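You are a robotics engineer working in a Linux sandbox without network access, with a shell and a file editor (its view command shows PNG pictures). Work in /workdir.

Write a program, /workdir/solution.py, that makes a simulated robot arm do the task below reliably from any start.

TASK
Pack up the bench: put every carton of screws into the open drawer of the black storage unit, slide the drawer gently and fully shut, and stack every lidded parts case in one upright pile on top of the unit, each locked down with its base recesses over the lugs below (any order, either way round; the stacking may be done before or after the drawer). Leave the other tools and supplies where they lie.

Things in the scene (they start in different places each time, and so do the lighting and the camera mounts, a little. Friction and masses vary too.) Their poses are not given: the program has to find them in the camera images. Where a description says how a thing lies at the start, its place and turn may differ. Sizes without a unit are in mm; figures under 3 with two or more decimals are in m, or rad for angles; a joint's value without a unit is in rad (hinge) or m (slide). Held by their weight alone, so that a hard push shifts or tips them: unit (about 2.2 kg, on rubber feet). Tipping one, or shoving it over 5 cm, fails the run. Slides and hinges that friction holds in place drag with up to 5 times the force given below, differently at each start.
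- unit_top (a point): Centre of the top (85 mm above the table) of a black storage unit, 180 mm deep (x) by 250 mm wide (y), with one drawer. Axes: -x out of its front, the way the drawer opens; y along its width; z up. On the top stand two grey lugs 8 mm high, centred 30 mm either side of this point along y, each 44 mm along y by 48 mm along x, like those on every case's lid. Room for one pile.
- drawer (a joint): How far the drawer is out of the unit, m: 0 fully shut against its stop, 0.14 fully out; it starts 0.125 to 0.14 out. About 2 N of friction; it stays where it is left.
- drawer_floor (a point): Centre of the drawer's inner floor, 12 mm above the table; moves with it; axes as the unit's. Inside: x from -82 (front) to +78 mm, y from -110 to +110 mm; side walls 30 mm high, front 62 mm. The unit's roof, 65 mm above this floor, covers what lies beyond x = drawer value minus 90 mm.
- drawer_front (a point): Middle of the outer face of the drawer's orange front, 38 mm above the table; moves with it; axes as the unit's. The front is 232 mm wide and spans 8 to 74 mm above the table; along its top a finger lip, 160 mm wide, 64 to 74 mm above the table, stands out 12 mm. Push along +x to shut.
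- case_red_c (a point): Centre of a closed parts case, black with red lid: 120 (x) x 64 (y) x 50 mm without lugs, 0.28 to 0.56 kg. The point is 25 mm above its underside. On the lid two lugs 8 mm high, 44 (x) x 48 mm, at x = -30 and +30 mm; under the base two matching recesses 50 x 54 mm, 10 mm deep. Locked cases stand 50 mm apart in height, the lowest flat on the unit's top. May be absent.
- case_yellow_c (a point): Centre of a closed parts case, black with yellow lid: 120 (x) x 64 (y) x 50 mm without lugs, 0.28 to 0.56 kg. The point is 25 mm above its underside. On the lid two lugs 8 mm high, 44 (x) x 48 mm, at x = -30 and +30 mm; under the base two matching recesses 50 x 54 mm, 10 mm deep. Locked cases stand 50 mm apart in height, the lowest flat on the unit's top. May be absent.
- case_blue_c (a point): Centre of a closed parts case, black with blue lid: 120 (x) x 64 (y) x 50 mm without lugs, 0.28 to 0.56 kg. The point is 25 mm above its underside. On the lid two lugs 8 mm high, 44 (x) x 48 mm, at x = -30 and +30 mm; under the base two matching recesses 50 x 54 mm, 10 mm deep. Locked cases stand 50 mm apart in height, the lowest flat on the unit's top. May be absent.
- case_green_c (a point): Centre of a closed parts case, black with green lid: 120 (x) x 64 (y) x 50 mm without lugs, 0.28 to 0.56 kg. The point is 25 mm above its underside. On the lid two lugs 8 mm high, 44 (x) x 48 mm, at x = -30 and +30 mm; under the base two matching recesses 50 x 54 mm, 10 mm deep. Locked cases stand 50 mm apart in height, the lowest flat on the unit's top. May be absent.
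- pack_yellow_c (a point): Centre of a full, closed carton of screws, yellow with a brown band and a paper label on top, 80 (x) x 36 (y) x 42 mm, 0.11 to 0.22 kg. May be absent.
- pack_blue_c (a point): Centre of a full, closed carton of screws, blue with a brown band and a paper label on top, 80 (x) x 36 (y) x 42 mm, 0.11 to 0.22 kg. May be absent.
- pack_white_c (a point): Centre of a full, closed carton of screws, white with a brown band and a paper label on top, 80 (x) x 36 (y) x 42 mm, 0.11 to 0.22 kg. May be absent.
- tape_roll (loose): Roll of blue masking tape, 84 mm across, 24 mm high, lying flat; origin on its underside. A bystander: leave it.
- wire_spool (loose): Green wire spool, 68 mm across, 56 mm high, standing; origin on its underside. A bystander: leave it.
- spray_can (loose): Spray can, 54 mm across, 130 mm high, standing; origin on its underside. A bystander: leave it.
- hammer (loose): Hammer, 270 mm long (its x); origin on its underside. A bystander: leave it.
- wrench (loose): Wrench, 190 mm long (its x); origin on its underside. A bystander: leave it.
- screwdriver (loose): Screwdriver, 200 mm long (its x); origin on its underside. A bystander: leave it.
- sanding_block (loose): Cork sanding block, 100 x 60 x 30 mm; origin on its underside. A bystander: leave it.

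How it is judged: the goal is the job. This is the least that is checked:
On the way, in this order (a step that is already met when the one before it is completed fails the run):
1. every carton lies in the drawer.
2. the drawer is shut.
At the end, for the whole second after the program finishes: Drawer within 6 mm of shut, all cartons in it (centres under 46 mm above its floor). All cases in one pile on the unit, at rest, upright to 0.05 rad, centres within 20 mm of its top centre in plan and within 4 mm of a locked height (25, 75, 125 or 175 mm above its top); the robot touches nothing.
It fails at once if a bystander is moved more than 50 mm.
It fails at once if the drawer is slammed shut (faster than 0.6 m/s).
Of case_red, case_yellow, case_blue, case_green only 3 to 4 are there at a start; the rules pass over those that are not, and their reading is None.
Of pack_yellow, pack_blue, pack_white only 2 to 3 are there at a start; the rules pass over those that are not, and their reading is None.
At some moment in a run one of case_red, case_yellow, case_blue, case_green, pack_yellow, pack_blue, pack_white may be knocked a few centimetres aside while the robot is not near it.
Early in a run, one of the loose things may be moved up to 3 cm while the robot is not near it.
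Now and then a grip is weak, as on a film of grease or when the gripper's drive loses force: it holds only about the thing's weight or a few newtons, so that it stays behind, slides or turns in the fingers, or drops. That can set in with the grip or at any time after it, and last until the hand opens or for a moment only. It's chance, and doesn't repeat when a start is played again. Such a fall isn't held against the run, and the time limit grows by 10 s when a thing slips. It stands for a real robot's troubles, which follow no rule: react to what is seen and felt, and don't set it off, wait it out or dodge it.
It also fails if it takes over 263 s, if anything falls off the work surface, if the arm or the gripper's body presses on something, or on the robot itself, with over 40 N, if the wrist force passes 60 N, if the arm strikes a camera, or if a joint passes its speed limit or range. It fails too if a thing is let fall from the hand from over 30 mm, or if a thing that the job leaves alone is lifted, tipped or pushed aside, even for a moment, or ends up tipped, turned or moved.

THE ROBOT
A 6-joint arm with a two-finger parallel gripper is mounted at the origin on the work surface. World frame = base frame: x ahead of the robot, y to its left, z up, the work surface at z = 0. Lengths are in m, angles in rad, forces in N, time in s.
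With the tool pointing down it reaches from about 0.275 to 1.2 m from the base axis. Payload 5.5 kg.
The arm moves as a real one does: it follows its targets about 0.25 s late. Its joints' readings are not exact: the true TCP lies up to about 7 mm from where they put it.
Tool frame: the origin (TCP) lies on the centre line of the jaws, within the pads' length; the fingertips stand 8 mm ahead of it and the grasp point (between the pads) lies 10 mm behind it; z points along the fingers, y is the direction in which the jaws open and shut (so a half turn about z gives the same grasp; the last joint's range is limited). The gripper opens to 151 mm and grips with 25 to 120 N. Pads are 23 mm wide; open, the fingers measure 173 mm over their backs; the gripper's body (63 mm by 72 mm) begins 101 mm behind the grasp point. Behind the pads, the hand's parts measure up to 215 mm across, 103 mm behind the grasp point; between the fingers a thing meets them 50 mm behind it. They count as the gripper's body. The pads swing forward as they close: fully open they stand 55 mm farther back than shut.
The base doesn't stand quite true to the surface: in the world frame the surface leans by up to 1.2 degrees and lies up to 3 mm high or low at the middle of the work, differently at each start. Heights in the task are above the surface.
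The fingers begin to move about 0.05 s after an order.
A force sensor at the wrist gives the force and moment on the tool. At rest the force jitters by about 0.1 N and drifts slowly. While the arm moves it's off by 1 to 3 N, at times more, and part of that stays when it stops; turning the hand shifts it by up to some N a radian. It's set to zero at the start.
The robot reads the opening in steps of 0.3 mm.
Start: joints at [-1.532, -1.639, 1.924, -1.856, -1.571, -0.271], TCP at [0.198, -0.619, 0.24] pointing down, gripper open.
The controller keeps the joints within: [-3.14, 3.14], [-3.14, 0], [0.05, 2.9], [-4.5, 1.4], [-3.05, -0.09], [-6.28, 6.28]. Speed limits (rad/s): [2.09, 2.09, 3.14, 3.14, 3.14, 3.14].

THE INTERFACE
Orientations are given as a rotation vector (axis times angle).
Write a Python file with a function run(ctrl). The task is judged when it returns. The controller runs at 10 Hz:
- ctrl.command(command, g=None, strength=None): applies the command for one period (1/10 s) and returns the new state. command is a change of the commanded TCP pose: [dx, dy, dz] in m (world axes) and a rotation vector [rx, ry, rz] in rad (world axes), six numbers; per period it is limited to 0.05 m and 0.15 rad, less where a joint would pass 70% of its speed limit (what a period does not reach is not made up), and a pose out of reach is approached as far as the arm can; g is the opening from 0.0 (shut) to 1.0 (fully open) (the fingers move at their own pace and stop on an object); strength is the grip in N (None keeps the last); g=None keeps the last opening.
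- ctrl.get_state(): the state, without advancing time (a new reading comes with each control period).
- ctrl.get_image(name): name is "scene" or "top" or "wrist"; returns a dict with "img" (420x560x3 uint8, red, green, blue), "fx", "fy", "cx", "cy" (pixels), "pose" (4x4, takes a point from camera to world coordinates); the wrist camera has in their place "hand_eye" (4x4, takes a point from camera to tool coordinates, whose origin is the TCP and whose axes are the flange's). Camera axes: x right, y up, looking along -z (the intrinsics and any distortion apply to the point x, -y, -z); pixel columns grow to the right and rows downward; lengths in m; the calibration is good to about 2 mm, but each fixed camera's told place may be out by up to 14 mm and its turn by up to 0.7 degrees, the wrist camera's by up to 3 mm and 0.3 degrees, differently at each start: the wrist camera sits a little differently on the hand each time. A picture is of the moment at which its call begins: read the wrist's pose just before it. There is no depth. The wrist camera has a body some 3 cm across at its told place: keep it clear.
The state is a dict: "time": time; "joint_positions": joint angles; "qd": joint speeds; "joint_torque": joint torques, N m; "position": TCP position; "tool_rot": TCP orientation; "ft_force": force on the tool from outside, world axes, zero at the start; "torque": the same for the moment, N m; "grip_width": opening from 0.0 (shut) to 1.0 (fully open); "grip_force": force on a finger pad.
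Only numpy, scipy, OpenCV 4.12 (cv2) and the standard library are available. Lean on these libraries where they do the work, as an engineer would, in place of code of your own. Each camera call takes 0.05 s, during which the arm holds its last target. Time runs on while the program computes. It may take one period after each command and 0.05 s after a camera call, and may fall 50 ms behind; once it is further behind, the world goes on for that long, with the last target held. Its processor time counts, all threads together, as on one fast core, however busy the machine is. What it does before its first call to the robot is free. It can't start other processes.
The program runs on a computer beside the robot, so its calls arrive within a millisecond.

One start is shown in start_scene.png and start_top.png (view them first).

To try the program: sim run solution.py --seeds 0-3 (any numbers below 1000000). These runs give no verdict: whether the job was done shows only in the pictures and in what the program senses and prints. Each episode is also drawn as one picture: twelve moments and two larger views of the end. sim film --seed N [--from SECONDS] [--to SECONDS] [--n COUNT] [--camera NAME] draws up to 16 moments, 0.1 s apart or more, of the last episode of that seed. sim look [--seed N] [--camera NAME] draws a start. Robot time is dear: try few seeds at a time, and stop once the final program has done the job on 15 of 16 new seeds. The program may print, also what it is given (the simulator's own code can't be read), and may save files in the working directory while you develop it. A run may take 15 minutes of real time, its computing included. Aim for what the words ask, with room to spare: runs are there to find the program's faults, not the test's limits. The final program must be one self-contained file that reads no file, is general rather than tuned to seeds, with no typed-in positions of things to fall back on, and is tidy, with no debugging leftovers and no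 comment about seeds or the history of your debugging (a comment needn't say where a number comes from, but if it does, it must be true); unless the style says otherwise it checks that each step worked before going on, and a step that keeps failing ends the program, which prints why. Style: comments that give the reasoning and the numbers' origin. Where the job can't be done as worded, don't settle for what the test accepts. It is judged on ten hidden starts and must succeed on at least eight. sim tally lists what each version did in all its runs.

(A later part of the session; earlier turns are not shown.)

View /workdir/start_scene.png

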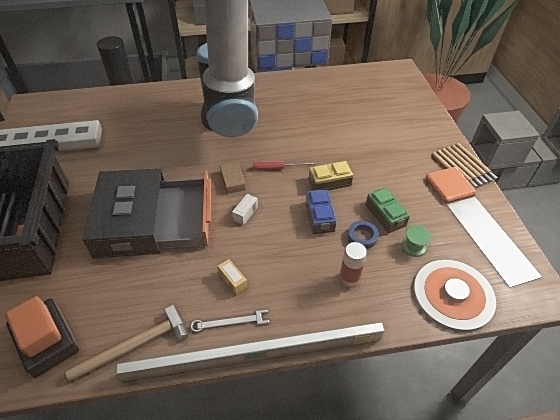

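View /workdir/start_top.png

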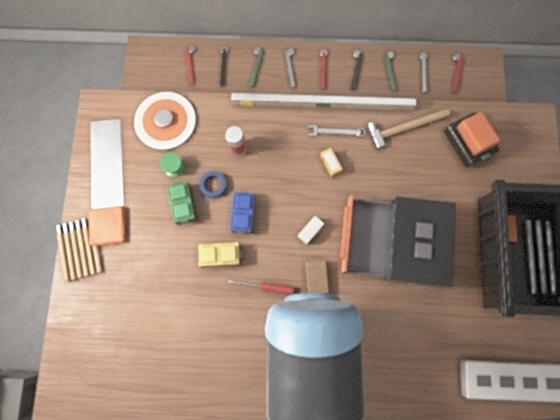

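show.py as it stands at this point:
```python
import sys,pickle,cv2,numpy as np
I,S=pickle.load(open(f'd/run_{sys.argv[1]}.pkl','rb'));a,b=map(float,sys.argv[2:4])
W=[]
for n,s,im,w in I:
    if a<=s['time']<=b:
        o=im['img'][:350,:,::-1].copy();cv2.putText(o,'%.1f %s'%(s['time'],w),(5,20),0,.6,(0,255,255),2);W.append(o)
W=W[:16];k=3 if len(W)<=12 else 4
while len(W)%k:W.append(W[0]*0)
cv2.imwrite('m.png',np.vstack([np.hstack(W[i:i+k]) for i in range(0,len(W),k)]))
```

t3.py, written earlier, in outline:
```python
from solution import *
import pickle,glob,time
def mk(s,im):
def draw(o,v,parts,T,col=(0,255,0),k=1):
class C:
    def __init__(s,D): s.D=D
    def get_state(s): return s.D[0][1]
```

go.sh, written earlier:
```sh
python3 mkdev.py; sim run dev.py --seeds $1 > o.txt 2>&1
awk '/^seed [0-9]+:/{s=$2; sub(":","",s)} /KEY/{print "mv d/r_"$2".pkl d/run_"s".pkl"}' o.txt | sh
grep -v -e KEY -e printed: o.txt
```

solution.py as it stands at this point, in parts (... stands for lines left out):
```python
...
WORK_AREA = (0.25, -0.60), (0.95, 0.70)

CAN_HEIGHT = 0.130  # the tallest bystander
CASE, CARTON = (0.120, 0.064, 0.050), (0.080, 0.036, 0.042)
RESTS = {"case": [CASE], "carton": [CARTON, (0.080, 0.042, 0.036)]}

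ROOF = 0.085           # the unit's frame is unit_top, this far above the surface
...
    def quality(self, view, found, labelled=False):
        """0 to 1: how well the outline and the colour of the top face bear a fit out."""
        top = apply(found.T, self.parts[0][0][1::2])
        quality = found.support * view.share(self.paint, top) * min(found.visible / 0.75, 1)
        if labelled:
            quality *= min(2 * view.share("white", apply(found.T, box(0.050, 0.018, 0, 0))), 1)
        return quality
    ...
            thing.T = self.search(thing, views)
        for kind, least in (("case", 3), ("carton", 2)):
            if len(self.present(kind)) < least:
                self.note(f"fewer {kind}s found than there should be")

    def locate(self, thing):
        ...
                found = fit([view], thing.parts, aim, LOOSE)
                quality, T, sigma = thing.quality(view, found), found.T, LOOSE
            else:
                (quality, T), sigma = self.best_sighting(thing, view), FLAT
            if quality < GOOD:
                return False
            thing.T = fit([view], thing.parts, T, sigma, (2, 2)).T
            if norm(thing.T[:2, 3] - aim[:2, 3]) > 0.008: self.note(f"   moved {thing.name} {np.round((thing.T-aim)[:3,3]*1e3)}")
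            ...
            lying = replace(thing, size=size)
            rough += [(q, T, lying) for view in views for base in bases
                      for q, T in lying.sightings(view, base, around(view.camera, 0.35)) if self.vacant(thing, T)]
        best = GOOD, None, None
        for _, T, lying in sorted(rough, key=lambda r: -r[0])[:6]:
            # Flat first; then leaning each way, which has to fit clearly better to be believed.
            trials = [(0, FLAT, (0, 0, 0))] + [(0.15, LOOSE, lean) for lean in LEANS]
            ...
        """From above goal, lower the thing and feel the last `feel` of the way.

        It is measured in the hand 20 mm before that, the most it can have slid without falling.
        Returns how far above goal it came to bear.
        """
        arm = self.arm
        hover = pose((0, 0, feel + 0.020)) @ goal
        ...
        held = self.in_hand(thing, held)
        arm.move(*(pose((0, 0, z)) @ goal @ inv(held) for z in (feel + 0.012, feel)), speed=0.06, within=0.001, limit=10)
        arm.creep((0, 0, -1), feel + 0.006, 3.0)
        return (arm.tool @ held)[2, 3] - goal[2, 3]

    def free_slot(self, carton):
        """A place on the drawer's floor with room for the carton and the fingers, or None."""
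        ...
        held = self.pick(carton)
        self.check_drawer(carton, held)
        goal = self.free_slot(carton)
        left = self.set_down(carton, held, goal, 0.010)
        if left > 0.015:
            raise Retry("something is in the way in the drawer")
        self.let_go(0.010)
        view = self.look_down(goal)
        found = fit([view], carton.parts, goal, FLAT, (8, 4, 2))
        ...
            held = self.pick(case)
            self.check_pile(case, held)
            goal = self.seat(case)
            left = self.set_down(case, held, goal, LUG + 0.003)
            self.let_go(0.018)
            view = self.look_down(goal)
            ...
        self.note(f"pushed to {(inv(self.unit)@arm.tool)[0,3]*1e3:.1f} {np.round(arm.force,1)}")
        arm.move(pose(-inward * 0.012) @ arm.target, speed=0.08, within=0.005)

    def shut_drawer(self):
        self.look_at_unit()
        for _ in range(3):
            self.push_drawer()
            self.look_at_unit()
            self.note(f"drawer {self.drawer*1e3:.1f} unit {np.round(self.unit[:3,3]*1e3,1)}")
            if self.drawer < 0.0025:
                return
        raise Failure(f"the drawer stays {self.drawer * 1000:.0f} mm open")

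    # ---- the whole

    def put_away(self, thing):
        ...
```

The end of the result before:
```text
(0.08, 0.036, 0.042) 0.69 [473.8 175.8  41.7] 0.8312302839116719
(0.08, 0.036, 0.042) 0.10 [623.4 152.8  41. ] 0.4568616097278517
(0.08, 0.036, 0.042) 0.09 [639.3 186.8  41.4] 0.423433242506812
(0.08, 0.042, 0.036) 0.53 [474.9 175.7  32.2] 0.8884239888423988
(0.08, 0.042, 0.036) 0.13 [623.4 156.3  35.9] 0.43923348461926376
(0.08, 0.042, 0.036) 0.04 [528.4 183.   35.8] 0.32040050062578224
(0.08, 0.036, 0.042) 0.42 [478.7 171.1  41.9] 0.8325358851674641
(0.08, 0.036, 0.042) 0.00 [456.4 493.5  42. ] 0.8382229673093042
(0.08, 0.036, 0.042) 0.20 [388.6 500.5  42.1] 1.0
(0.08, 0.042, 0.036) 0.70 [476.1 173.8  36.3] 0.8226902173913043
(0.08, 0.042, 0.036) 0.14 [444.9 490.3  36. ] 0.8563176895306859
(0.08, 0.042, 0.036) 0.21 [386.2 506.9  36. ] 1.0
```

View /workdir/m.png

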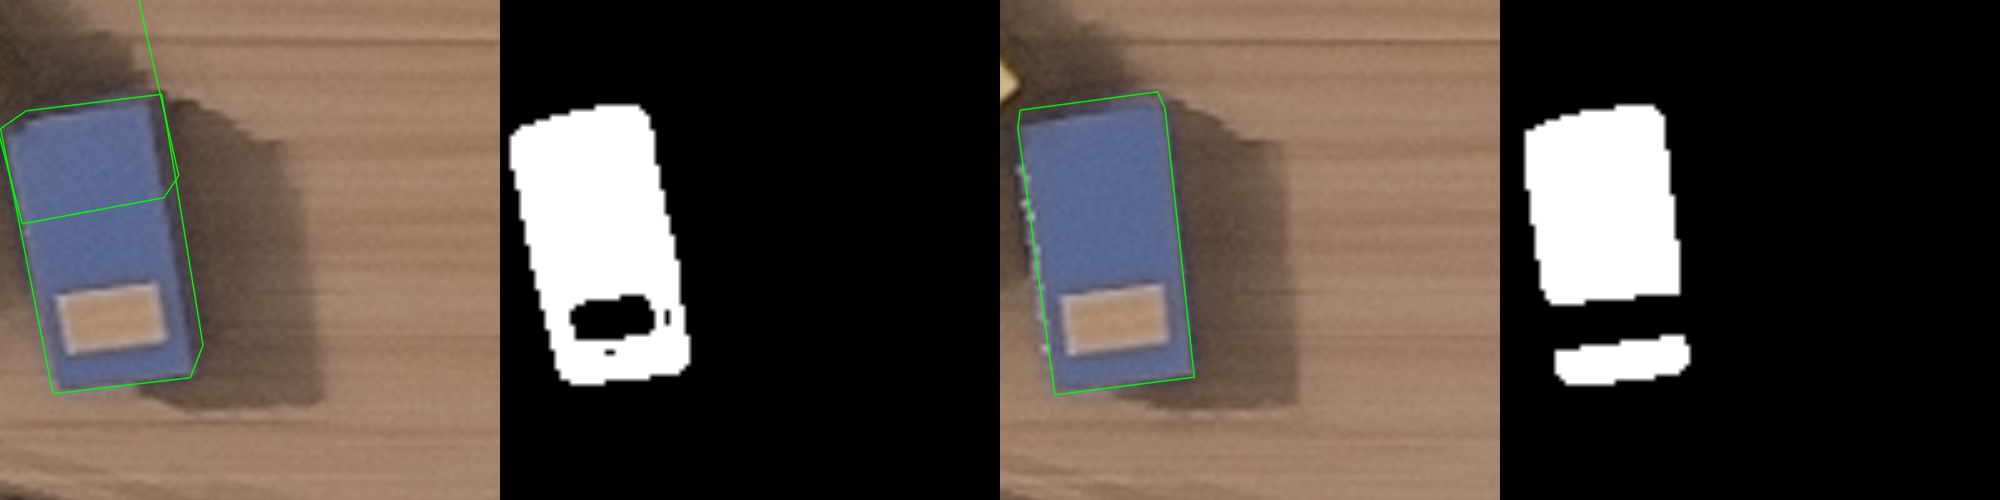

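```bash
cd /workdir; python3 - <<'E'
exec(open('ed.py').read())
rep('''        quality = found.support * view.share(self.paint, top) * min(found.visible / 0.75, 1)
''','''        painted = 0.82 if self.size == CARTON_ON_SIDE else 1  # the brown band shows on the side
        quality = found.support * min(view.share(self.paint, top) / painted, 1) * min(found.visible / 0.75, 1)
''')
rep("CASE, CARTON = (0.120, 0.064, 0.050), (0.080, 0.036, 0.042)","CASE, CARTON, CARTON_ON_SIDE = (0.120, 0.064, 0.050), (0.080, 0.036, 0.042), (0.080, 0.042, 0.036)")
rep("[CARTON, (0.080, 0.042, 0.036)]}","[CARTON, CARTON_ON_SIDE]}  # ways of lying it can be put away from")
rep("        best = GOOD, None, None\n","        best = 0.45, None, None  # lenient, as the close look follows\n")
rep('''                (quality, T), sigma = self.best_sighting(thing, view), FLAT
''','''                ways = [(*self.best_sighting(replace(thing, size=size), view), size) for size in RESTS[thing.kind]]
                quality, T, thing.size = max(ways, key=lambda way: way[0] + 0.1 * (way[2] == thing.size))
                sigma = FLAT
''')
rep('''            if quality < GOOD:
                return False''','''            if quality < (0.5 if thing.confirmed else GOOD):
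                return False''')
save()
E
CLEAR=blue sh go.sh 9,11; DROP='{2:-0.12,4:-0.2}' sh go.sh 22,23
```

```text
seed 9: ran (188.88 s, 5.43 s of it while the program computed)
  peaks (forces smoothed over 0.04 s; joint_speed as a share of its limit): {'wrist_N': 19.36, 'joint_speed': 0.37}
     10.9 s  found red case, yellow case, blue case, yellow carton, blue carton
     24.6 s     hand 0.58 [-1.1  0.  -4. ] [-0. -0.  0.]
     36.4 s  blue carton moved clear
     48.9 s     front 0.79 1.00 [-1.7 -0.1 -1.4] -0.2
     57.2 s  left 3.7 q 1.00 off [ 0.6 -0.1  3.7]
     57.2 s  blue carton put away
     59.2 s     front 0.57 0.73 [  2.  -37.9  -1.3] 0.5
     68.5 s     front 0.78 1.00 [-2.6  0.2 -1.7] 0.0
     78.0 s  left 0.7 q 1.00 off [ 1.1 -0.1  1.2]
     78.0 s  yellow carton put away
    101.2 s  pushed to -113.8 [-5.7 10.9  8.9]
    105.0 s  drawer 0.0 unit [ 631.9 -332.5   87.1]
    117.1 s     pile 0.85 0.72 [ 0.3 -0.3  0. ] -0.2
    125.8 s  left -0.2 q 0.99 off [0.3 0.2 0.6] yaw -0.1
    125.8 s  red case put away
    137.4 s     pile 0.99 0.62 [-0.3 -0.3  0. ] 0.1
    145.8 s  left 0.8 q 1.00 off [-0.5  0.2  0.6] yaw 0.0
    145.8 s  yellow case put away
    166.0 s  blue case moved clear
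    178.5 s     pile 1.00 0.62 [-0.3 -0.2  0. ] 0.0
    187.5 s  left -0.9 q 1.00 off [ 0.5  0.2 -0.4] yaw -0.1
    187.5 s  blue case put away
    187.5 s  done
seed 11: ran (188.87 s, 5.67 s of it while the program computed)
  peaks (forces smoothed over 0.04 s; joint_speed as a share of its limit): {'wrist_N': 21.36, 'joint_speed': 0.4}
     10.6 s  found yellow case, green case, blue case, blue carton, white carton
     25.4 s     front 0.79 1.00 [ 0.7  3.  -1. ] 0.1
     34.0 s  left 3.0 q 1.00 off [-0.3 -0.4  4.1]
     34.0 s  white carton put away
     36.7 s     moved blue carton [52. 15.  3.]
     45.4 s     hand 0.68 [-3.8 -0.2 -3.8] [0. 0. 0.]
     57.4 s  blue carton moved clear
     70.4 s     front 0.79 1.00 [-0.1  0.1 -1.4] -0.0
     79.3 s  left 1.9 q 0.98 off [ 0.1 -0.3  1.8]
     79.3 s  blue carton put away
    101.5 s  pushed to -114.4 [ 2.  11.3  2.5]
    105.3 s  drawer 0.0 unit [ 577.8 -237.9   87.6]
    114.5 s     hand 0.96 [-6.3  1.5 -7.3] [-0.  0. -0.]
    127.1 s  blue case moved clear
    138.9 s     pile 0.83 0.72 [-0.  -0.1  0. ] -0.0
    147.8 s  left -0.6 q 1.00 off [-0.1 -0.3 -0.3] yaw -0.0
    147.8 s  blue case put away
    158.4 s     pile 0.99 0.62 [-0.1  0.1  0. ] -0.0
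    167.5 s  left -1.6 q 1.00 off [-0.1 -0.2 -1.5] yaw -0.0
    167.5 s  green case put away
    179.0 s     pile 0.99 0.62 [-0.2 -0.   0. ] 0.0
    187.5 s  left 0.2 q 1.00 off [-0.1 -0.1  0.4] yaw 0.0
    187.5 s  yellow case put away
    187.5 s  done
seed 9 drawn, picture: /workdir/pics/film_50_9.png
seed 11 drawn, picture: /workdir/pics/film_50_11.png
2 run
seed 22: ran (123.11 s, 6.01 s of it while the program computed)
  peaks (forces smoothed over 0.04 s; joint_speed as a share of its limit): {'wrist_N': 14.51, 'joint_speed': 0.34}
     10.7 s  found red case, yellow case, green case, blue case, yellow carton, white carton
     28.5 s     front 0.79 1.00 [ 0.3 -1.6 -2.5] 0.1
     38.1 s  left 0.2 q 1.00 off [0.6 0.  0.3]
     38.1 s  yellow carton put away
     40.9 s     front 0.40 0.81 [ -0.4 -28.7  -1.5] 0.1
     47.4 s     hand 0.96 [ -0.1   0.2 -15.9] [ 0. -0.  0.]
     47.4 s  white carton: the grip does not hold it
     53.4 s     front 0.38 0.81 [ -0.5 -28.9  -1.5] 0.1
     63.5 s     front 0.80 1.00 [ 0.1 -0.1 -2. ] -0.0
     73.1 s  left -0.1 q 1.00 off [0.4 0.1 1.3]
     73.1 s  white carton put away
     96.2 s  pushed to -112.6 [-3.  13.   6.9]
    100.0 s  drawer 0.0 unit [ 583.7 -352.4   85.5]
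    INJECT 111.3417 [ 0.49439725 -0.21909361  0.20061398]
    111.6 s  red case: it slipped out of the fingers
    121.2 s  stopped: the red case cannot be found lying in a way it can be picked up
seed 23: ran (68.66 s, 9.21 s of it while the program computed)
  peaks (forces smoothed over 0.04 s; joint_speed as a share of its limit): {'wrist_N': 15.3, 'joint_speed': 0.41}
     10.8 s  found yellow case, green case, blue case, yellow carton, blue carton, white carton
     27.3 s     front 0.78 1.00 [-0.6 -0.9 -2.4] 0.3
     37.0 s  left -0.0 q 1.00 off [ 0.4 -0.1  1.5]
     37.0 s  blue carton put away
    INJECT 52.425 [ 0.55127558 -0.13616111  0.19650673]
     52.7 s  yellow carton: it slipped out of the fingers
     64.3 s  stopped: the yellow carton cannot be found lying in a way it can be picked up
seed 22 drawn, picture: /workdir/pics/film_52_22.png
seed 23 drawn, picture: /workdir/pics/film_52_23.png
2 run
```

```bash
cd /workdir; python3 show.py 22 111 122; cp m.png m2.png;  python3 show.py 23 52 70
```

View /workdir/m2.png

View /workdir/m.png

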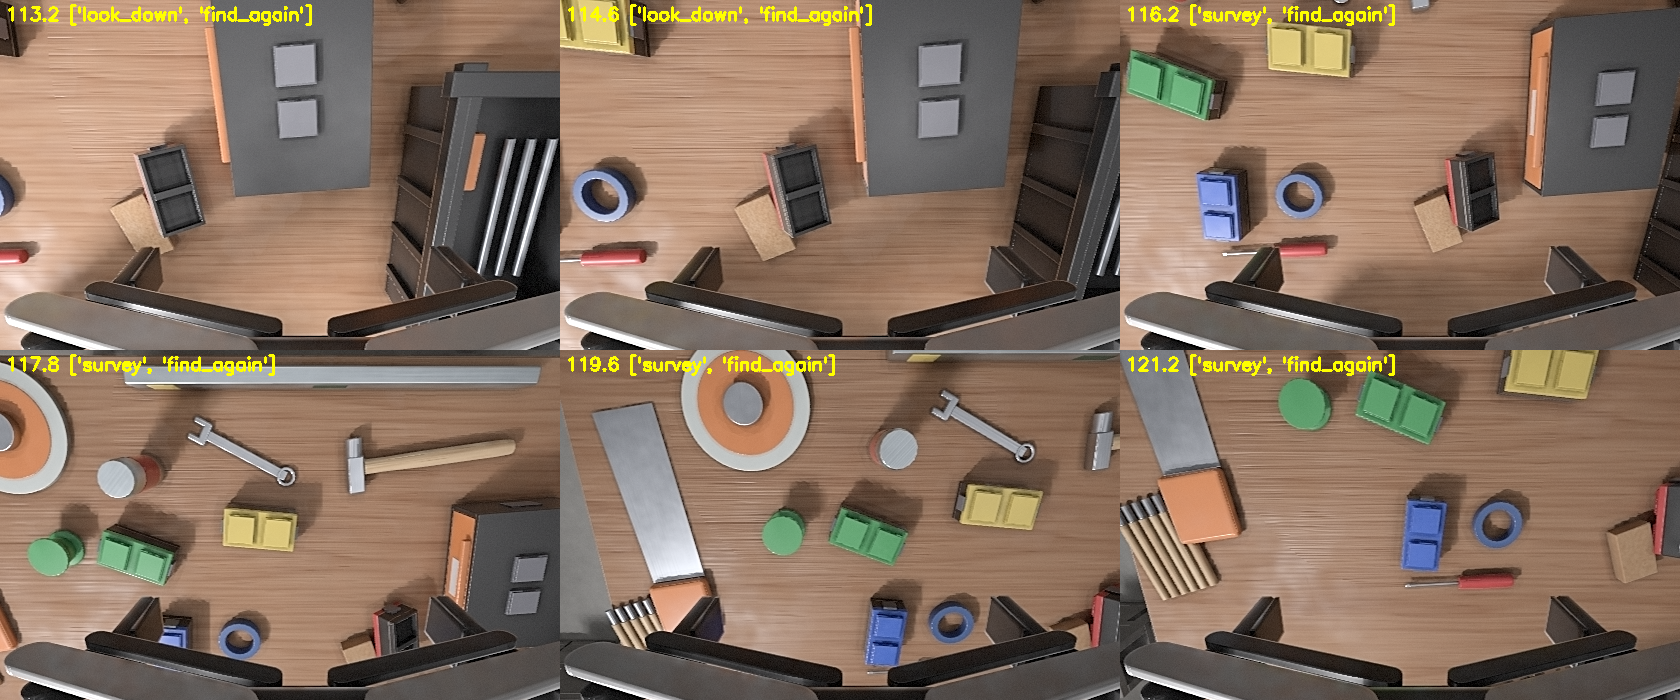

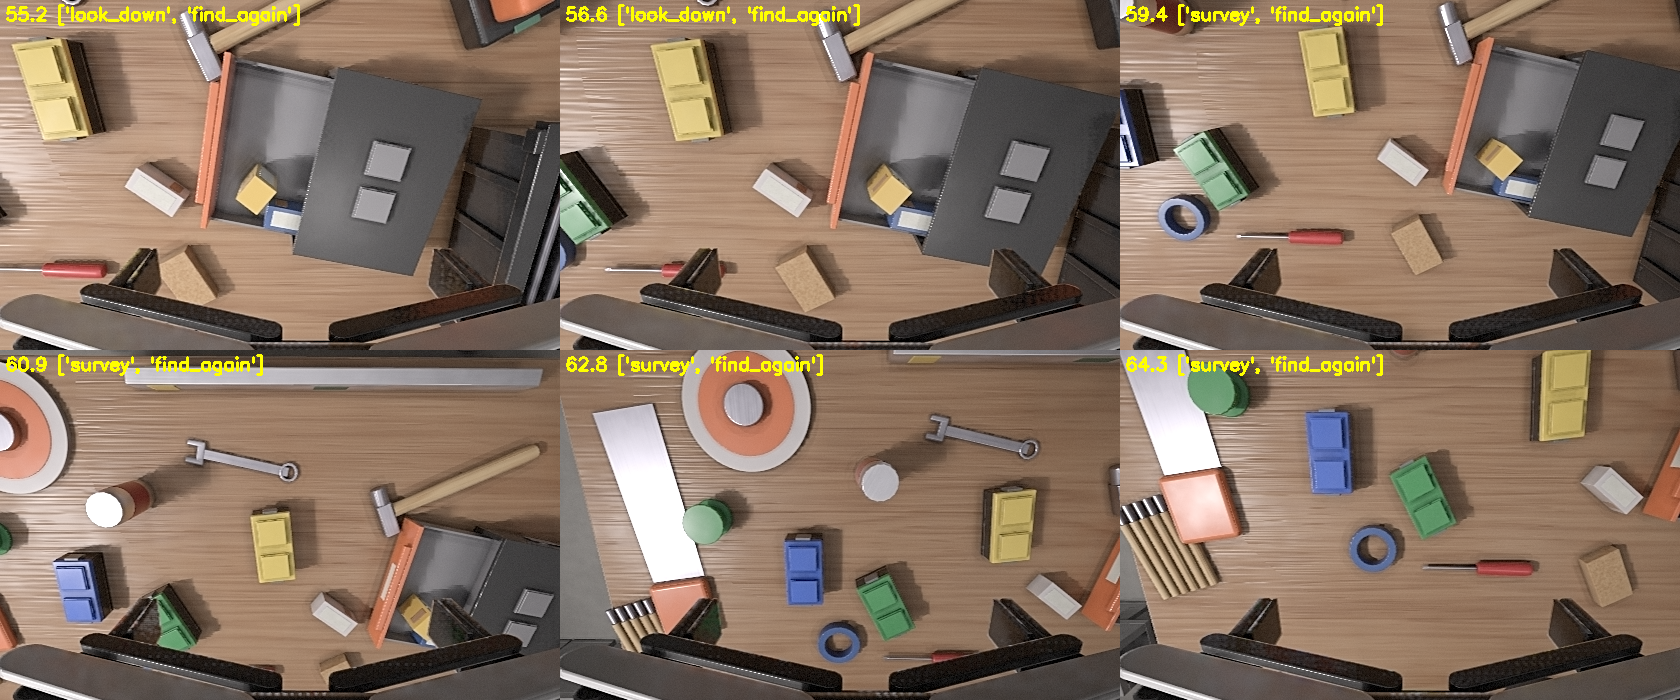

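```bash
cd /workdir; cp solution.py sol_dbg.py; python3 - <<'E'
exec(open('ed.py').read())
import re
L=[l for l in s.split('\n') if not re.search(r'self\.note\(f"(   |left |pushed to|refound|drawer \{self)',l) and not l.startswith('        d=inv')]
s='\n'.join(L)
rep('''        left = self.set_down(carton, held, goal, 0.010)
        if left > 0.015:
            raise Retry("something is in the way in the drawer")
''','''        self.set_down(carton, held, goal, 0.010)
''')
rep("left = self.set_down(case","self.set_down(case")
rep("        return (arm.tool @ held)[2, 3] - goal[2, 3]\n","")
rep("        Returns how far above goal it came to bear.\n","")
rep('''self.note(f"fewer {kind}s found than there should be")''','''raise Failure(f"fewer than {least} {kind}s can be found")''')
cut("    def shut_drawer","    # ---- the whole",'''    def shut_drawer(self):
        self.look_at_unit()
        for _ in range(3):
            self.push_drawer()
            self.look_at_unit()
            if self.drawer < 0.0025:  # the reading is good to about 1 mm
                self.note("drawer shut")
                return
        raise Failure(f"the drawer stays {self.drawer * 1000:.0f} mm open")

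''')
save()
E
cat solution.py; cat > t10.py <<'E'
from t3 import *
I,S=pickle.load(open(f'd/run_11.pkl','rb'));J=Job(C([(0,I[0][1],I[0][2])]));th=J.things[5]
n,s,im,w=[i for i in I if i[3][1]=='locate' and i[1]['time']>57][0];v=mk(s,im)
q,T=max(th.sightings(v,0,around(v.camera,.2)),key=lambda a:a[0]);P=v.plan(v.img[...,0],T@pose((-.04,-.018,0)),(320,144),.00025)>150
print('label',P[72].sum()/4,P[:,160].sum()/4)
E
python3 t10.py
```

```text
"""Pack up the bench: cartons into the drawer, drawer shut, cases locked in a pile on the unit.

Every thing is measured with the wrist camera just before it is touched and again after it is let
go. A held thing is measured in the hand by the same camera, so the error of the camera's mount
drops out between the thing and its target; that is what meets the lugs' 3 mm of play.

Lengths are in m. Poses are 4x4 matrices in the bench frame: the base frame tipped and lifted so
that the measured surface is z = 0. A thing's frame is at the middle of its top face.
"""
import functools
import itertools
from dataclasses import dataclass, replace

import cv2
import numpy as np
from numpy.linalg import inv, norm
from scipy.optimize import least_squares
from scipy.signal import find_peaks
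from scipy.spatial.transform import Rotation

cv2.setNumThreads(1)  # the time of all threads is charged together


class Failure(Exception):
    """The job cannot go on."""


class Retry(Exception):
    """A step did not work; the thing has to be found and tried again."""


# ------------------------------------------------------------------------------------- geometry

def pose(xyz=(0, 0, 0), yaw=0.0):
    T = np.eye(4)
    T[:2, :2] = [[np.cos(yaw), -np.sin(yaw)], [np.sin(yaw), np.cos(yaw)]]
    T[:3, 3] = xyz
    return T


def rigid(xyz, rotvec):
    T = pose(xyz)
    T[:3, :3] = Rotation.from_rotvec(rotvec).as_matrix()
    return T


def rotvec_of(R):
    return Rotation.from_matrix(R[:3, :3]).as_rotvec()


def apply(T, points):
    return np.asarray(points) @ T[:3, :3].T + T[:3, 3]


def yaw_of(T):
    return np.arctan2(T[1, 0], T[0, 0])


def tilt_of(T):
    return np.arccos(np.clip(abs(T[2, 2]), 0, 1))


def pose_gap(A, B):
    """Distance between two poses, with a turn counted at the hand's length."""
    change = inv(A) @ B
    return norm(change[:3, 3]) + 0.2 * norm(rotvec_of(change))


def level(T):
    return pose(T[:3, 3], yaw_of(T))


def squared(T):
    """T without its roll, as the closing pads will leave it."""
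    return level(T) @ rigid((0, 0, 0), (0, -np.arcsin(T[2, 0]), 0))


def at_height(T, z):
    return pose((0, 0, z - T[2, 3])) @ T


def wrap(angle, period=2 * np.pi):
    return (angle + period / 2) % period - period / 2


def facing(T, yaw):
    """T or T turned half round, whichever is nearer to yaw; all the things are symmetric."""
    return T if abs(wrap(yaw_of(T) - yaw)) <= np.pi / 2 else T @ pose(yaw=np.pi)


def box(length, width, z0, z1, x=0.0, y=0.0):
    """The eight corners of a box; the odd ones are at z1."""
    return np.array(list(itertools.product((x - length / 2, x + length / 2),
                                           (y - width / 2, y + width / 2), (z0, z1))))


def cylinder(diameter, z0, z1):
    turn = np.linspace(0, 2 * np.pi, 16, endpoint=False)
    return np.array([(diameter / 2 * np.cos(a), diameter / 2 * np.sin(a), z)
                     for a in turn for z in (z0, z1)])


def top_points(length, width, z=0.0, x=0.0, y=0.0):
    """Points at most 5 mm apart all over a level rectangle."""
    xs, ys = (np.linspace(c - s / 2, c + s / 2, int(s / 0.005) + 2) for c, s in ((x, length), (y, width)))
    return np.array(list(itertools.product(xs, ys, [z])))


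DOWN = rigid((0, 0, 0), (np.pi, 0, 0))  # from an upright frame to the tool pointing down

# ------------------------------------------------------------------------------------- the hand

MAX_OPENING = 0.151
PAD_HALF = 0.0115
LINK = 0.0793        # a link of this length gives the stated 55 mm set-back of the open pads
CAMERA_AHEAD = 0.093  # the wrist camera's place along tool x, from hand_eye


def tip_ahead(opening):
    """How far the fingertips stand ahead of the TCP."""
    return 0.008 - LINK + np.sqrt(LINK ** 2 - (min(opening, MAX_OPENING) / 2) ** 2)


def hand_parts(opening):
    """Convex pieces of the hand in the tool frame; the links were sized from wrist pictures."""
    tip, half = tip_ahead(opening), opening / 2
    parts = [box(0.060, 0.072, -0.170, -0.145)]
    for side in (-1, 1):
        def joint(depth, radius, y, z):
            return box(depth, 2 * radius, z - radius, z + radius, y=side * y)
        inner, outer = joint(0.026, 0.005, half + 0.010, tip - 0.048), joint(0.040, 0.008, half + 0.023, tip - 0.066)
        parts += [np.vstack([box(0.023, 0.011, tip - 0.036, tip, y=side * (half + 0.0055)), inner]),
                  np.vstack([inner, joint(0.026, 0.005, 0.011, -0.117)]),
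                  np.vstack([outer, joint(0.040, 0.008, 0.023, -0.141)])]
    return parts


def hand_clearance(tips, opening, obstacles):
    """Least gap in plan between the upright hand, with its tips at pose `tips`, and the obstacles."""
    x, y, z = apply(inv(tips), obstacles).T
    gap = 0.05
    # Pads, brackets, links and body: height above the tips, half sizes along tool x and y.
    for above, hx, hy in ((0, 0.012, opening / 2 + 0.011), (0.030, 0.014, opening / 2 + 0.022),
                          (0.054, 0.023, opening / 2 + 0.032), (0.105, 0.032, 0.036)):
        high = z > above - 0.004
        dx, dy = abs(x[high]) - hx, abs(y[high]) - hy
        outside = np.hypot(np.maximum(dx, 0), np.maximum(dy, 0))
        gap = (outside + np.minimum(np.maximum(dx, dy), 0)).min(initial=gap)
    return gap


# --------------------------------------------------------------------------------------- vision

# For each colour, a mix of red, green and blue that is high on it and low on wood and on black.
EDGE_MIX = {"red": (1, -1, 0), "yellow": (0, 1, -0.6), "green": (-1, 1, 0), "blue": (-0.8, 0, 0.8),
            "white": (-0.3, 0, 1), "grey": (-0.9, 0, 1), "orange": (1, -0.4, 0), "light": (0.33, 0.33, 0.33)}
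CELL = 0.003  # size of a pixel in the plan views that templates are matched on
HALF_TURN = tuple(np.radians(np.arange(0, 180, 10)))
FULL_TURN = tuple(np.radians(np.arange(0, 360, 6)))


class View:
    """A picture with its camera's pose; `hand` lists the convex parts that block the sight."""

    def __init__(self, shot, camera, hand=()):
        self.img = shot["img"]
        self.K = np.array([[shot["fx"], 0, shot["cx"]], [0, shot["fy"], shot["cy"]], [0, 0, 1]])
        self.place(camera)
        self.clear = np.ones(self.img.shape[:2], np.uint8)
        self.hide(*hand)
        smooth = cv2.GaussianBlur(self.img.astype(np.float32), (0, 0), 0.7)
        self.hsv = cv2.split(cv2.cvtColor(smooth, cv2.COLOR_RGB2HSV))
        self.masks = {}

    def place(self, camera):
        self.camera = camera
        self.P = self.K @ np.diag([1, -1, -1]) @ inv(camera)[:3]

    def hide(self, *parts):
        hidden = sum(map(self.silhouette, parts), np.zeros_like(self.clear))
        self.clear[cv2.dilate(hidden, np.ones((13, 13), np.uint8)) > 0] = 0  # 6 px for the mount's error

    def project(self, points):
        q = points @ self.P[:, :3].T + self.P[:, 3]
        return q[:, :2] / np.maximum(q[:, 2:], 0.01)

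    def silhouette(self, corners):
        hull = cv2.convexHull(self.project(corners).round().astype(np.int32))
        return cv2.fillConvexPoly(np.zeros(self.img.shape[:2], np.uint8), hull, 1)

    def mask(self, colour):
        if colour not in self.masks:
            self.masks[colour] = self.classify(colour).astype(np.float32)
        return self.masks[colour]

    def classify(self, colour):
        """How much each pixel has the colour, 0 to 1. Hue is in degrees; limits from sample pictures."""
        h, s, v = self.hsv
        if colour == "red":
            return ((h < 8) | (h > 345)) & (s > 0.25) & (v > 50)
        if colour == "yellow":
            # A carton's hue may lie only 10 degrees from the wood's, and bounced light tints the
            # shadows as much, so the step in hue is weighted by the chroma, which shadows lack.
            wood = h[(h > 15) & (h < 32) & (s > 0.2)]
            return ((h - (np.median(wood) if wood.size else 25)) * s * v > 420) & (h < 70)
        if colour == "green":
            return (h > 100) & (h < 160) & (s > 0.16) & (v > 40)
        if colour == "blue":
            return (h > 205) & (h < 250) & (s > 0.2) & (v > 45)
        if colour == "orange":
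            return (h > 8) & (h < 28) & (s * v > 92) & (v > 170)
        if colour == "grey":
            return s < 0.2
        if colour == "white":
            return (s < 0.19) * np.clip((v - 110) / 70, 0, 1)
        if colour == "light":
            return np.minimum(v, 160) / 100  # capped at the wood's brightness: only light on dark counts
        # "<colour> carton": the colour together with the paper label that it surrounds.
        own = self.mask(colour.split()[0]).astype(np.uint8)
        filled = cv2.morphologyEx(own, cv2.MORPH_CLOSE, np.ones((3, 3)))
        for contour in cv2.findContours(filled, cv2.RETR_EXTERNAL, cv2.CHAIN_APPROX_SIMPLE)[0]:
            cv2.fillConvexPoly(filled, cv2.convexHull(contour), 1)
        return own | (filled & (s < 0.25) & (v > 115))

    def plan(self, layer, origin, shape, cell):
        """The layer redrawn on the xy plane of the pose `origin`."""
        grid = origin @ np.array([[cell, 0, 0], [0, cell, 0], [0, 0, 0], [0, 0, 1]])
        return cv2.warpPerspective(layer.astype(np.float32), self.P @ grid, shape,
                                   flags=cv2.INTER_LINEAR | cv2.WARP_INVERSE_MAP)

    def share(self, colour, corners):
        """The share of a convex part's visible inside that has the colour."""
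        inside = cv2.erode(self.silhouette(corners), np.ones((3, 3))) & self.clear
        return float(cv2.mean(self.mask(colour), inside)[0])


@functools.cache
def templates(patches, turns):
    """Kernels, one per turn, that sum weighted means over (x, y, length, width, weight) patches."""
    half = int(max(np.hypot(abs(x) + a / 2, abs(y) + b / 2) for x, y, a, b, _ in patches) / CELL) + 1
    gx, gy = np.meshgrid(*[np.arange(-half, half + 1) * CELL] * 2)
    kernels = []
    for turn in turns:
        u, v = gx * np.cos(turn) + gy * np.sin(turn), gy * np.cos(turn) - gx * np.sin(turn)
        kernel = np.zeros(gx.shape, np.float32)
        for x, y, a, b, weight in patches:
            inside = (np.clip((a / 2 - abs(u - x)) / CELL + 0.5, 0, 1)
                      * np.clip((b / 2 - abs(v - y)) / CELL + 0.5, 0, 1))
            kernel += weight * inside / inside.sum()
        kernels.append(kernel)
    return kernels


def blob(length, width, y=0.0, rim=0.008):
    """Patches for the mean inside a rectangle less the mean in a rim round it."""
    inner, outer = length * width, (length + 2 * rim) * (width + 2 * rim)
    weight = outer / (outer - inner)
    return (0, y, length, width, weight), (0, y, length + 2 * rim, width + 2 * rim, -weight)


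def candidates(view, layers, z, area, turns, least, count):
    """Rough poses at height z where the templates of the (colour, patches) layers match best."""
    (x0, y0), (x1, y1) = area
    shape = int((x1 - x0) / CELL), int((y1 - y0) / CELL)
    score = np.zeros((len(turns), shape[1], shape[0]), np.float32)
    for colour, patches in layers:
        plan = view.plan(view.mask(colour) * view.clear, pose((x0, y0, z)), shape, CELL)
        if plan.sum() < 20:
            continue
        for k, kernel in enumerate(templates(patches, turns)):
            score[k] += cv2.filter2D(plan, -1, kernel, borderType=cv2.BORDER_CONSTANT)
    best = score.max(axis=0)
    for _ in range(count):
        _, value, _, (i, j) = cv2.minMaxLoc(best)
        if value < least:
            return
        yield pose((x0 + i * CELL, y0 + j * CELL, z), turns[score[:, j, i].argmax()])
        cv2.circle(best, (i, j), 14, -1, -1)


def find_edges(view, corners, colour, T, reach):
    """Look across a convex part's silhouette, every 3 px, for the place where its colour ends.

    Returns the model points, edge pixels and normals found, and the counts seen and tried.
    """
    px = view.project(apply(T, corners))
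    hull = cv2.convexHull(px.astype(np.float32), returnPoints=False).ravel()
    points, normals = [], []
    for i, j in zip(hull, np.roll(hull, -1)):
        side = px[j] - px[i]
        n = min(int(norm(side) / 3), 150)
        points.append(corners[i] + (np.arange(n)[:, None] + 0.5) / max(n, 1) * (corners[j] - corners[i]))
        normals.append(np.tile(side[::-1] * (1, -1) / max(norm(side), 1), (n, 1)))
    points, normals = np.vstack(points), np.vstack(normals)
    if not len(points):
        return points, normals, normals, 0, 1
    px = view.project(apply(T, points))
    steps = np.arange(-reach - 1, reach + 1.01, 0.5)
    lines = (px[:, None] + steps[:, None] * normals[:, None]).astype(np.float32)
    seen = cv2.remap(view.clear, lines, None, cv2.INTER_NEAREST).all(axis=1)
    profile = cv2.remap(view.img, lines, None, cv2.INTER_LINEAR) @ np.array(EDGE_MIX[colour], float)
    fall = profile[:, :-3] - profile[:, 3:]
    peak = fall[:, 1:-1].argmax(axis=1) + 1
    a, b, c = (fall[np.arange(len(peak)), peak + k] for k in (-1, 0, 1))
    found = seen & (b > 9) & (b >= a) & (b >= c)
    offset = steps[peak] + 0.75 + 0.25 * (a - c) / np.minimum(a - 2 * b + c, -1e-6)  # parabola's top
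    return points[found], (px + offset[:, None] * normals)[found], normals[found], seen.sum(), len(seen)


@dataclass
class Fit:
    T: np.ndarray
    support: float  # share of the visible outline with an edge within a pixel of it
    visible: float  # share of the outline in sight


def fit(views, parts, T, sigma, reaches=(6, 3, 2)):
    """Move T until the (corners, colour) parts' silhouettes lie on the edges in the views.

    sigma is how far T may be out along and about its own axes; zero holds that freedom fixed.
    """
    sigma = np.asarray(sigma, float)
    free = sigma > 0

    def moved(x):
        change = np.zeros(6)
        change[free] = x * sigma[free]
        return T @ rigid(change[:3], change[3:])

    def misses(x):
        M = moved(x)
        return np.concatenate([((view.project(apply(M, points)) - pixels) * normals).sum(axis=1)
                               for view, (points, pixels, normals, _, _) in edges])

    def residuals(x, scale):  # Cauchy loss on the edges only: the prior must keep its full pull
        r = misses(x)
        return np.r_[np.sign(r) * scale * np.sqrt(np.log1p((r / scale) ** 2)), x]

    x = np.zeros(free.sum())
    for reach in reaches:
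        edges = [(view, find_edges(view, corners, colour, moved(x), reach))
                 for view in views for corners, colour in parts]
        x = least_squares(residuals, x, args=(reach / 3,), max_nfev=8, ftol=1e-3).x
    seen, tried = (sum(found[k] for _, found in edges) for k in (3, 4))
    return Fit(moved(x), (abs(misses(x)) < 1).sum() / max(seen, 1), seen / tried)


def around(T, radius):
    return T[:2, 3] - radius, T[:2, 3] + radius


def turns_near(T):
    return tuple(np.radians(2 * round(np.degrees(yaw_of(T)) / 2) + np.arange(-16, 17, 4)))


# ----------------------------------------------------------------------------------- the things

# Sigmas for fit().
RESTING = (0.02, 0.02, 0.003, 0, 0, 0.3)     # flat, at a known height
< truncated lines 360-846 >
...hand_clearance(tips, opening, obstacles)
            # 8 mm of room is plenty; beyond that prefer a central, wide and deep grasp.
            merit = min(gap, 0.008) - 0.12 * abs(shift) + 0.5 * slack + 0.4 * depth
            options.append((merit, gap, tips, opening))
        return max(options, key=lambda option: option[0])[1:]

    def in_hand(self, thing, guess):
        """The held thing's pose in the tool frame, measured; it may have slid down since the guess."""
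        view, tool = self.arm.look(), self.arm.tool

        def measure(sigma, slid, reaches):
            return fit([view], thing.held_parts, pose((0, 0, -slid)) @ tool @ guess, sigma, reaches)

        # Half its outline is hidden, so a bigger change has to fit clearly better to be believed.
        fits = [(0, measure(SLID, 0, (2, 2))), (0.03, measure(SLID, 0, (8, 4, 2)))]
        fits += [(0.05, measure(SLID, slid, (5, 3, 2))) for slid in (0.007, 0.014)]
        if thing.kind == "case":
            fits += [(0.15, measure(TURNED, slid, (8, 4, 2, 2))) for slid in (0, 0.007)]
        best = max(fits, key=lambda option: option[1].support - option[0])[1]
        if best.support < 0.45:
            raise Retry("it is not where it should be in the hand")
        held = inv(tool) @ best.T
        held[2, 3] = max(held[2, 3], guess[2, 3] - 0.002)  # it cannot have slid up
        return held

    def pick(self, thing):
        """Grasp and lift the located thing; returns its pose in the tool frame."""
        arm, width = self.arm, thing.size[1]
        gap, tips, opening = self.plan_grasp(thing)
        if gap < -0.001:
            raise Retry("there is no room for the fingers")
        grasp = tips @ pose((0, 0, tip_ahead(width))) @ DOWN @ pose((0, -self.jaw_offset, 0))
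        # Low down the fingers could land on a flat bystander, so they feel their way from there.
        feel = max(FLAT_CLUTTER - tips[2, 3] - tip_ahead(width) + tip_ahead(opening), 0)
        arm.move(at_height(grasp @ pose((0, 0, -0.04)), arm.target[2, 3]), opening=opening, speed=0.2, within=0.004)
        arm.move(grasp @ pose((0, 0, -0.04)), speed=0.2, within=None)
        arm.move(grasp @ pose((0, 0, -feel)), speed=0.06, within=0.001, limit=8)
        if feel and arm.creep(grasp[:3, 2], feel, 3.0, speed=0.004):
            arm.move(arm.target @ pose((0, 0, -0.003)), within=0.001)
        self.grasp = arm.target
        arm.grip(0, STRENGTH)
        if abs(arm.opening - width) > 0.007:
            raise Retry(f"the fingers closed to {arm.opening * 1000:.0f} mm")
        arm.held = width
        x, _, z = (inv(self.grasp) @ thing.T)[:3, 3]
        guess = pose((x, self.jaw_offset, z)) @ DOWN
        # Closing swings the pads forward and presses the thing down with 10 to 20 N.
        arm.move(pose((0, 0, 0.015)) @ self.grasp, speed=0.08, within=0.002, limit=40)
        held = self.in_hand(thing, guess)
        if held[2, 3] - guess[2, 3] > 0.009 or tilt_of(held) > 0.08 or arm.state["grip_force"] < STRENGTH / 3:
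            raise Retry("the grip does not hold it")
        if width < CARTON[0]:  # in a crosswise grasp the fingers hide the edges that show this
            self.jaw_offset = held[1, 3]
        return held

    def let_go(self, slack):
        width, self.arm.held = self.arm.held, None
        self.arm.grip(min(width + slack, MAX_OPENING))

    def empty_hand(self, thing):
        """After a mishap: what is still held is set down where it came from, never dropped."""
        arm = self.arm
        try:
            if arm.holding:
                if norm(arm.target[:3, 3] - self.grasp[:3, 3]) > 0.025:
                    self.travel(pose((0, 0, 0.025)) @ self.grasp, hang=thing.size[2] + 0.02)
                arm.creep((0, 0, -1), arm.target[2, 3] - self.grasp[2, 3], 6.0, speed=0.004)
                self.let_go(0.012)
                return
        except Retry as why:
            if arm.holding:
                raise Failure(f"the {thing.name} cannot be put back: {why}") from None
        if arm.held:  # it fell: the place to look is below the hand
            thing.T = pose((*arm.tool[:2, 3], thing.size[2]))
            self.let_go(0)
            self.find_again(thing)
        elif arm.state["grip_force"] > 1:
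            arm.grip(min(arm.opening + 0.012, MAX_OPENING))

    # ---- placing

    def set_down(self, thing, held, goal, feel):
        """From above goal, lower the thing and feel the last `feel` of the way.

        It is measured in the hand 20 mm before that, the most it can have slid without falling.
        """
        arm = self.arm
        hover = pose((0, 0, feel + 0.020)) @ goal
        arm.move(at_height(hover @ inv(held), arm.target[2, 3]), speed=0.2, within=0.004, limit=10)
        arm.move(hover @ inv(held), speed=0.15, within=0.001, limit=10)
        held = self.in_hand(thing, held)
        arm.move(*(pose((0, 0, z)) @ goal @ inv(held) for z in (feel + 0.012, feel)), speed=0.06, within=0.001, limit=10)
        arm.creep((0, 0, -1), feel + 0.006, 3.0)

    def free_slot(self, carton):
        """A place on the drawer's floor with room for the carton and the fingers, or None."""
        obstacles = self.obstacles(but=carton)
        for y in SLOTS + tuple(np.arange(-0.068, 0.0681, 0.004)):
            T = self.unit @ pose((CARTON_X, y, FLOOR + carton.size[2]), np.pi)
            along, across, z = apply(inv(T), obstacles).T
            beside = (abs(along) < carton.size[0] / 2 + 0.004) & (z > 0.005 - carton.size[2])
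            if (abs(across[beside]) > carton.size[1] / 2 + 0.017).all():
                return T
        return None

    def in_drawer(self, carton):
        """True if all of it is between the drawer's walls and low enough to pass under the roof."""
        x, y, z = apply(inv(self.unit) @ carton.T, carton.parts[0][0]).T
        return x.min() > -0.090 - self.drawer and x.max() < 0 and abs(y).max() < 0.118 and z.max() < FLOOR + 0.058

    def check_drawer(self, carton, held):
        """With the carton in hand, look past it at the drawer and its contents, which may have moved."""
        top = max([CAN_HEIGHT] + [case.T[2, 3] + LUG for case in self.pile])
        over = self.unit @ pose((CARTON_X + 0.05, 0, 0), np.pi)
        self.travel(at_height(over, top + 0.025 + carton.size[2]) @ inv(held),
                    hang=held[2, 3] + carton.size[2], within=0.001)
        view = self.arm.look()
        motion = self.find_front(view)
        if motion is None:
            raise Retry("the drawer is not where it was")
        self.move_unit(motion @ self.unit)
        self.lugs_known = False
        inside = [t for t in self.present("carton") if t.stowed]
        for other in inside:
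            self.follow(other, view)
        if self.free_slot(carton) is None:
            for other in inside:
                other.stowed = min(abs(apply(inv(self.unit), other.T[:3, 3])[1] - y) for y in SLOTS[:2]) < 0.008
            raise Retry("the cartons in the drawer have to be tidied first")

    def stow_carton(self, carton):
        waiting = [t for t in self.present("carton") if t is not carton and not self.in_drawer(t)]
        if self.in_drawer(carton) and all(self.free_slot(t) is not None for t in waiting):
            return
        held = self.pick(carton)
        self.check_drawer(carton, held)
        goal = self.free_slot(carton)
        self.set_down(carton, held, goal, 0.010)
        self.let_go(0.010)
        view = self.look_down(goal)
        found = fit([view], carton.parts, goal, FLAT, (8, 4, 2))
        carton.T = found.T
        if carton.quality(view, found) < GOOD or not self.in_drawer(carton):
            raise Retry("it does not lie on the drawer's floor")

    def seat(self, case):
        """Where the case belongs: locked onto the pile, or onto the unit's lugs."""
        below = self.pile[-1].T if self.pile else self.unit @ pose(yaw=np.pi / 2)
        return facing(below, self.work_yaw(case)) @ pose((0, 0, case.size[2]))

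    def check_pile(self, case, held):
        """With the case in hand, look past it at what it goes onto, which may have been knocked."""
        hover = pose((0, 0, LUG + 0.024)) @ self.seat(case) @ inv(held)
        self.travel(hover @ pose((-0.085 - held[0, 3], 0, 0)), hang=held[2, 3] + case.size[2])
        view = self.arm.look()
        view.hide(apply(self.arm.tool @ held, box(CASE[0] + 0.008, CASE[1], -CASE[2], LUG)))  # with its latches
        T, parts = (self.pile[-1].T, self.pile[-1].parts) if self.pile else (self.unit, UNIT_PARTS[1:])
        found = fit([view], parts, T, (0.005, 0.005, 0, 0, 0, 0.05))
        if found.support < 0.6:
            if self.pile:
                self.pile.pop().stowed = False
            self.lugs_known = False
            raise Retry("what it goes onto is not as it was left")
        if pose_gap(found.T, T) > 0.003:  # a smaller change is the error of this partial view
            if self.pile:
                self.pile[-1].T = found.T
            else:
                self.move_unit(found.T)

    def stack_case(self, case):
        goal = self.seat(case)
        if not self.locked(case.T, goal):
            held = self.pick(case)
            self.check_pile(case, held)
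            goal = self.seat(case)
            self.set_down(case, held, goal, LUG + 0.003)
            self.let_go(0.018)
            view = self.look_down(goal)
            found = fit([view], case.parts, goal, FLAT, (8, 4, 2))
            case.T = found.T
            if case.quality(view, found) < GOOD or not self.locked(case.T, goal):
                raise Retry("it is not locked down")
        case.T = at_height(level(case.T), goal[2, 3])
        self.pile.append(case)

    @staticmethod
    def locked(T, goal):
        """Within the recesses' play of the goal and less than half a lug above it."""
        off = (inv(goal) @ T)[:3, 3]
        return norm(off[:2]) < 0.006 and -0.008 < off[2] < LUG / 2 and tilt_of(T) < 0.05

    def move_clear(self, thing):
        """No room along its sides: take it by the ends to a free place, to be grasped again there."""
        obstacles = self.obstacles(but=thing)
        places = [replace(thing, T=at_height(T, thing.size[2])) for T, length in self.homes if length >= thing.size[0]]
        for place in sorted(places, key=lambda p: norm(p.T[:2, 3] - thing.T[:2, 3])):
            taken = (abs(apply(inv(place.T), obstacles)[:, :2]) < np.array(thing.size[:2]) / 2 + 0.005).all(axis=1).any()
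            if not taken and min(self.plan_grasp(p)[0] for p in (place, place.crosswise())) > 0.004:
                break
        else:
            raise Retry("there is no room for the fingers and no free place to move it to")
        across = thing.crosswise()
        held = self.pick(across)
        goal = facing(place.crosswise().T, yaw_of(self.arm.tool))
        self.travel(at_height(goal, CAN_HEIGHT + thing.size[2]) @ inv(held), hang=held[2, 3] + thing.size[2], within=0.004)
        # The fingers reach beyond the place known to be bare, so they feel from above the flat things.
        self.set_down(across, held, goal, 0.020)
        self.let_go(0.010)
        thing.T = place.T

    # ---- the drawer

    def plan_push(self):
        """(clearance, pose of the fingertips) for starting the push, 20 mm before the lip."""
        obstacles = self.obstacles()
        starts = [self.unit @ pose((LIP_SHUT - PAD_HALF - self.drawer - 0.020, y, LIP_TOP - 0.014), np.pi)
                  for y in (0, -0.03, 0.03, -0.06, 0.06)]
        return max(((min(hand_clearance(T, 0, obstacles), 0.008), T) for T in starts), key=lambda option: option[0])

    def push_drawer(self):
        """Push the lip with the edge of the shut pads, feeling for the stop over the last 8 mm."""
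        arm, inward = self.arm, self.unit[:3, 0]
        gap, tips = self.plan_push()
        if gap < 0.002:
            raise Failure("there is no room in front of the drawer")
        start = tips @ pose((0, 0, tip_ahead(0))) @ DOWN
        self.travel(at_height(start, CAN_HEIGHT + 0.04), opening=0, within=0.003)
        arm.grip(0)
        try:
            arm.move(start, speed=0.12, within=0.001, limit=8)
            # It drags with up to 10 N, and as much again along the lip; more is a jam.
            arm.move(pose(inward * (self.drawer + 0.020 - 0.008)) @ start, speed=0.04, within=None, limit=22)
            arm.wait(4)
            arm.creep(inward, 0.018, 4.0, speed=0.004)
        except Retry as why:
            self.note(f"drawer: {why}")
        arm.move(pose(-inward * 0.012) @ arm.target, speed=0.08, within=0.005)

    def shut_drawer(self):
        self.look_at_unit()
        for _ in range(3):
            self.push_drawer()
            self.look_at_unit()
            if self.drawer < 0.0025:  # the reading is good to about 1 mm
                self.note("drawer shut")
                return
        raise Failure(f"the drawer stays {self.drawer * 1000:.0f} mm open")

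    # ---- the whole

    def put_away(self, thing):
        """One try at one thing."""
        thing.tries += 1
        if thing.tries > MAX_TRIES:
            raise Failure(f"the {thing.name} could not be put away in {MAX_TRIES} tries")
        try:
            if thing.kind == "case" and not self.pile and not self.lugs_known:
                self.look_at_unit()
            if not self.locate(thing):
                self.find_again(thing)
                return
            if self.plan_grasp(thing)[0] < 0 and not self.in_drawer(thing):
                self.move_clear(thing)
                self.note(f"{thing.name} moved clear")
                return
            (self.stow_carton if thing.kind == "carton" else self.stack_case)(thing)
            thing.stowed = True
            self.note(f"{thing.name} put away")
        except Retry as why:
            self.note(f"{thing.name}: {why}")
            self.empty_hand(thing)

    def clear_bench(self, kind):
        """Put away all things of a kind, the freest first, and any case that hems a carton in."""
        while any(not t.stowed for t in self.present(kind)):
            left = [t for t in self.present() if not t.stowed]
            room = {t: self.plan_grasp(t)[0] for t in left}
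            # What lies on or in the unit is in the way of the rest, so it goes first.
            astray = {t: norm(t.T[:2, 3] - self.unit[:2, 3]) < 0.13 or self.in_drawer(t) for t in left}
            self.put_away(min(left, key=lambda t: (not astray[t], room[t] < 0.002, t.kind != kind, -room[t])))

    def run(self):
        self.take_stock()
        self.clear_bench("carton")
        self.look_for_more()
        self.clear_bench("carton")
        if self.plan_push()[0] < 0.004:
            self.clear_bench("case")
        self.shut_drawer()
        self.clear_bench("case")


def run(ctrl):
    job = Job(ctrl)
    try:
        job.run()
        job.note("done")
    except (Failure, Retry) as why:
        job.note(f"stopped: {why}")
label 60.25 24.25
```

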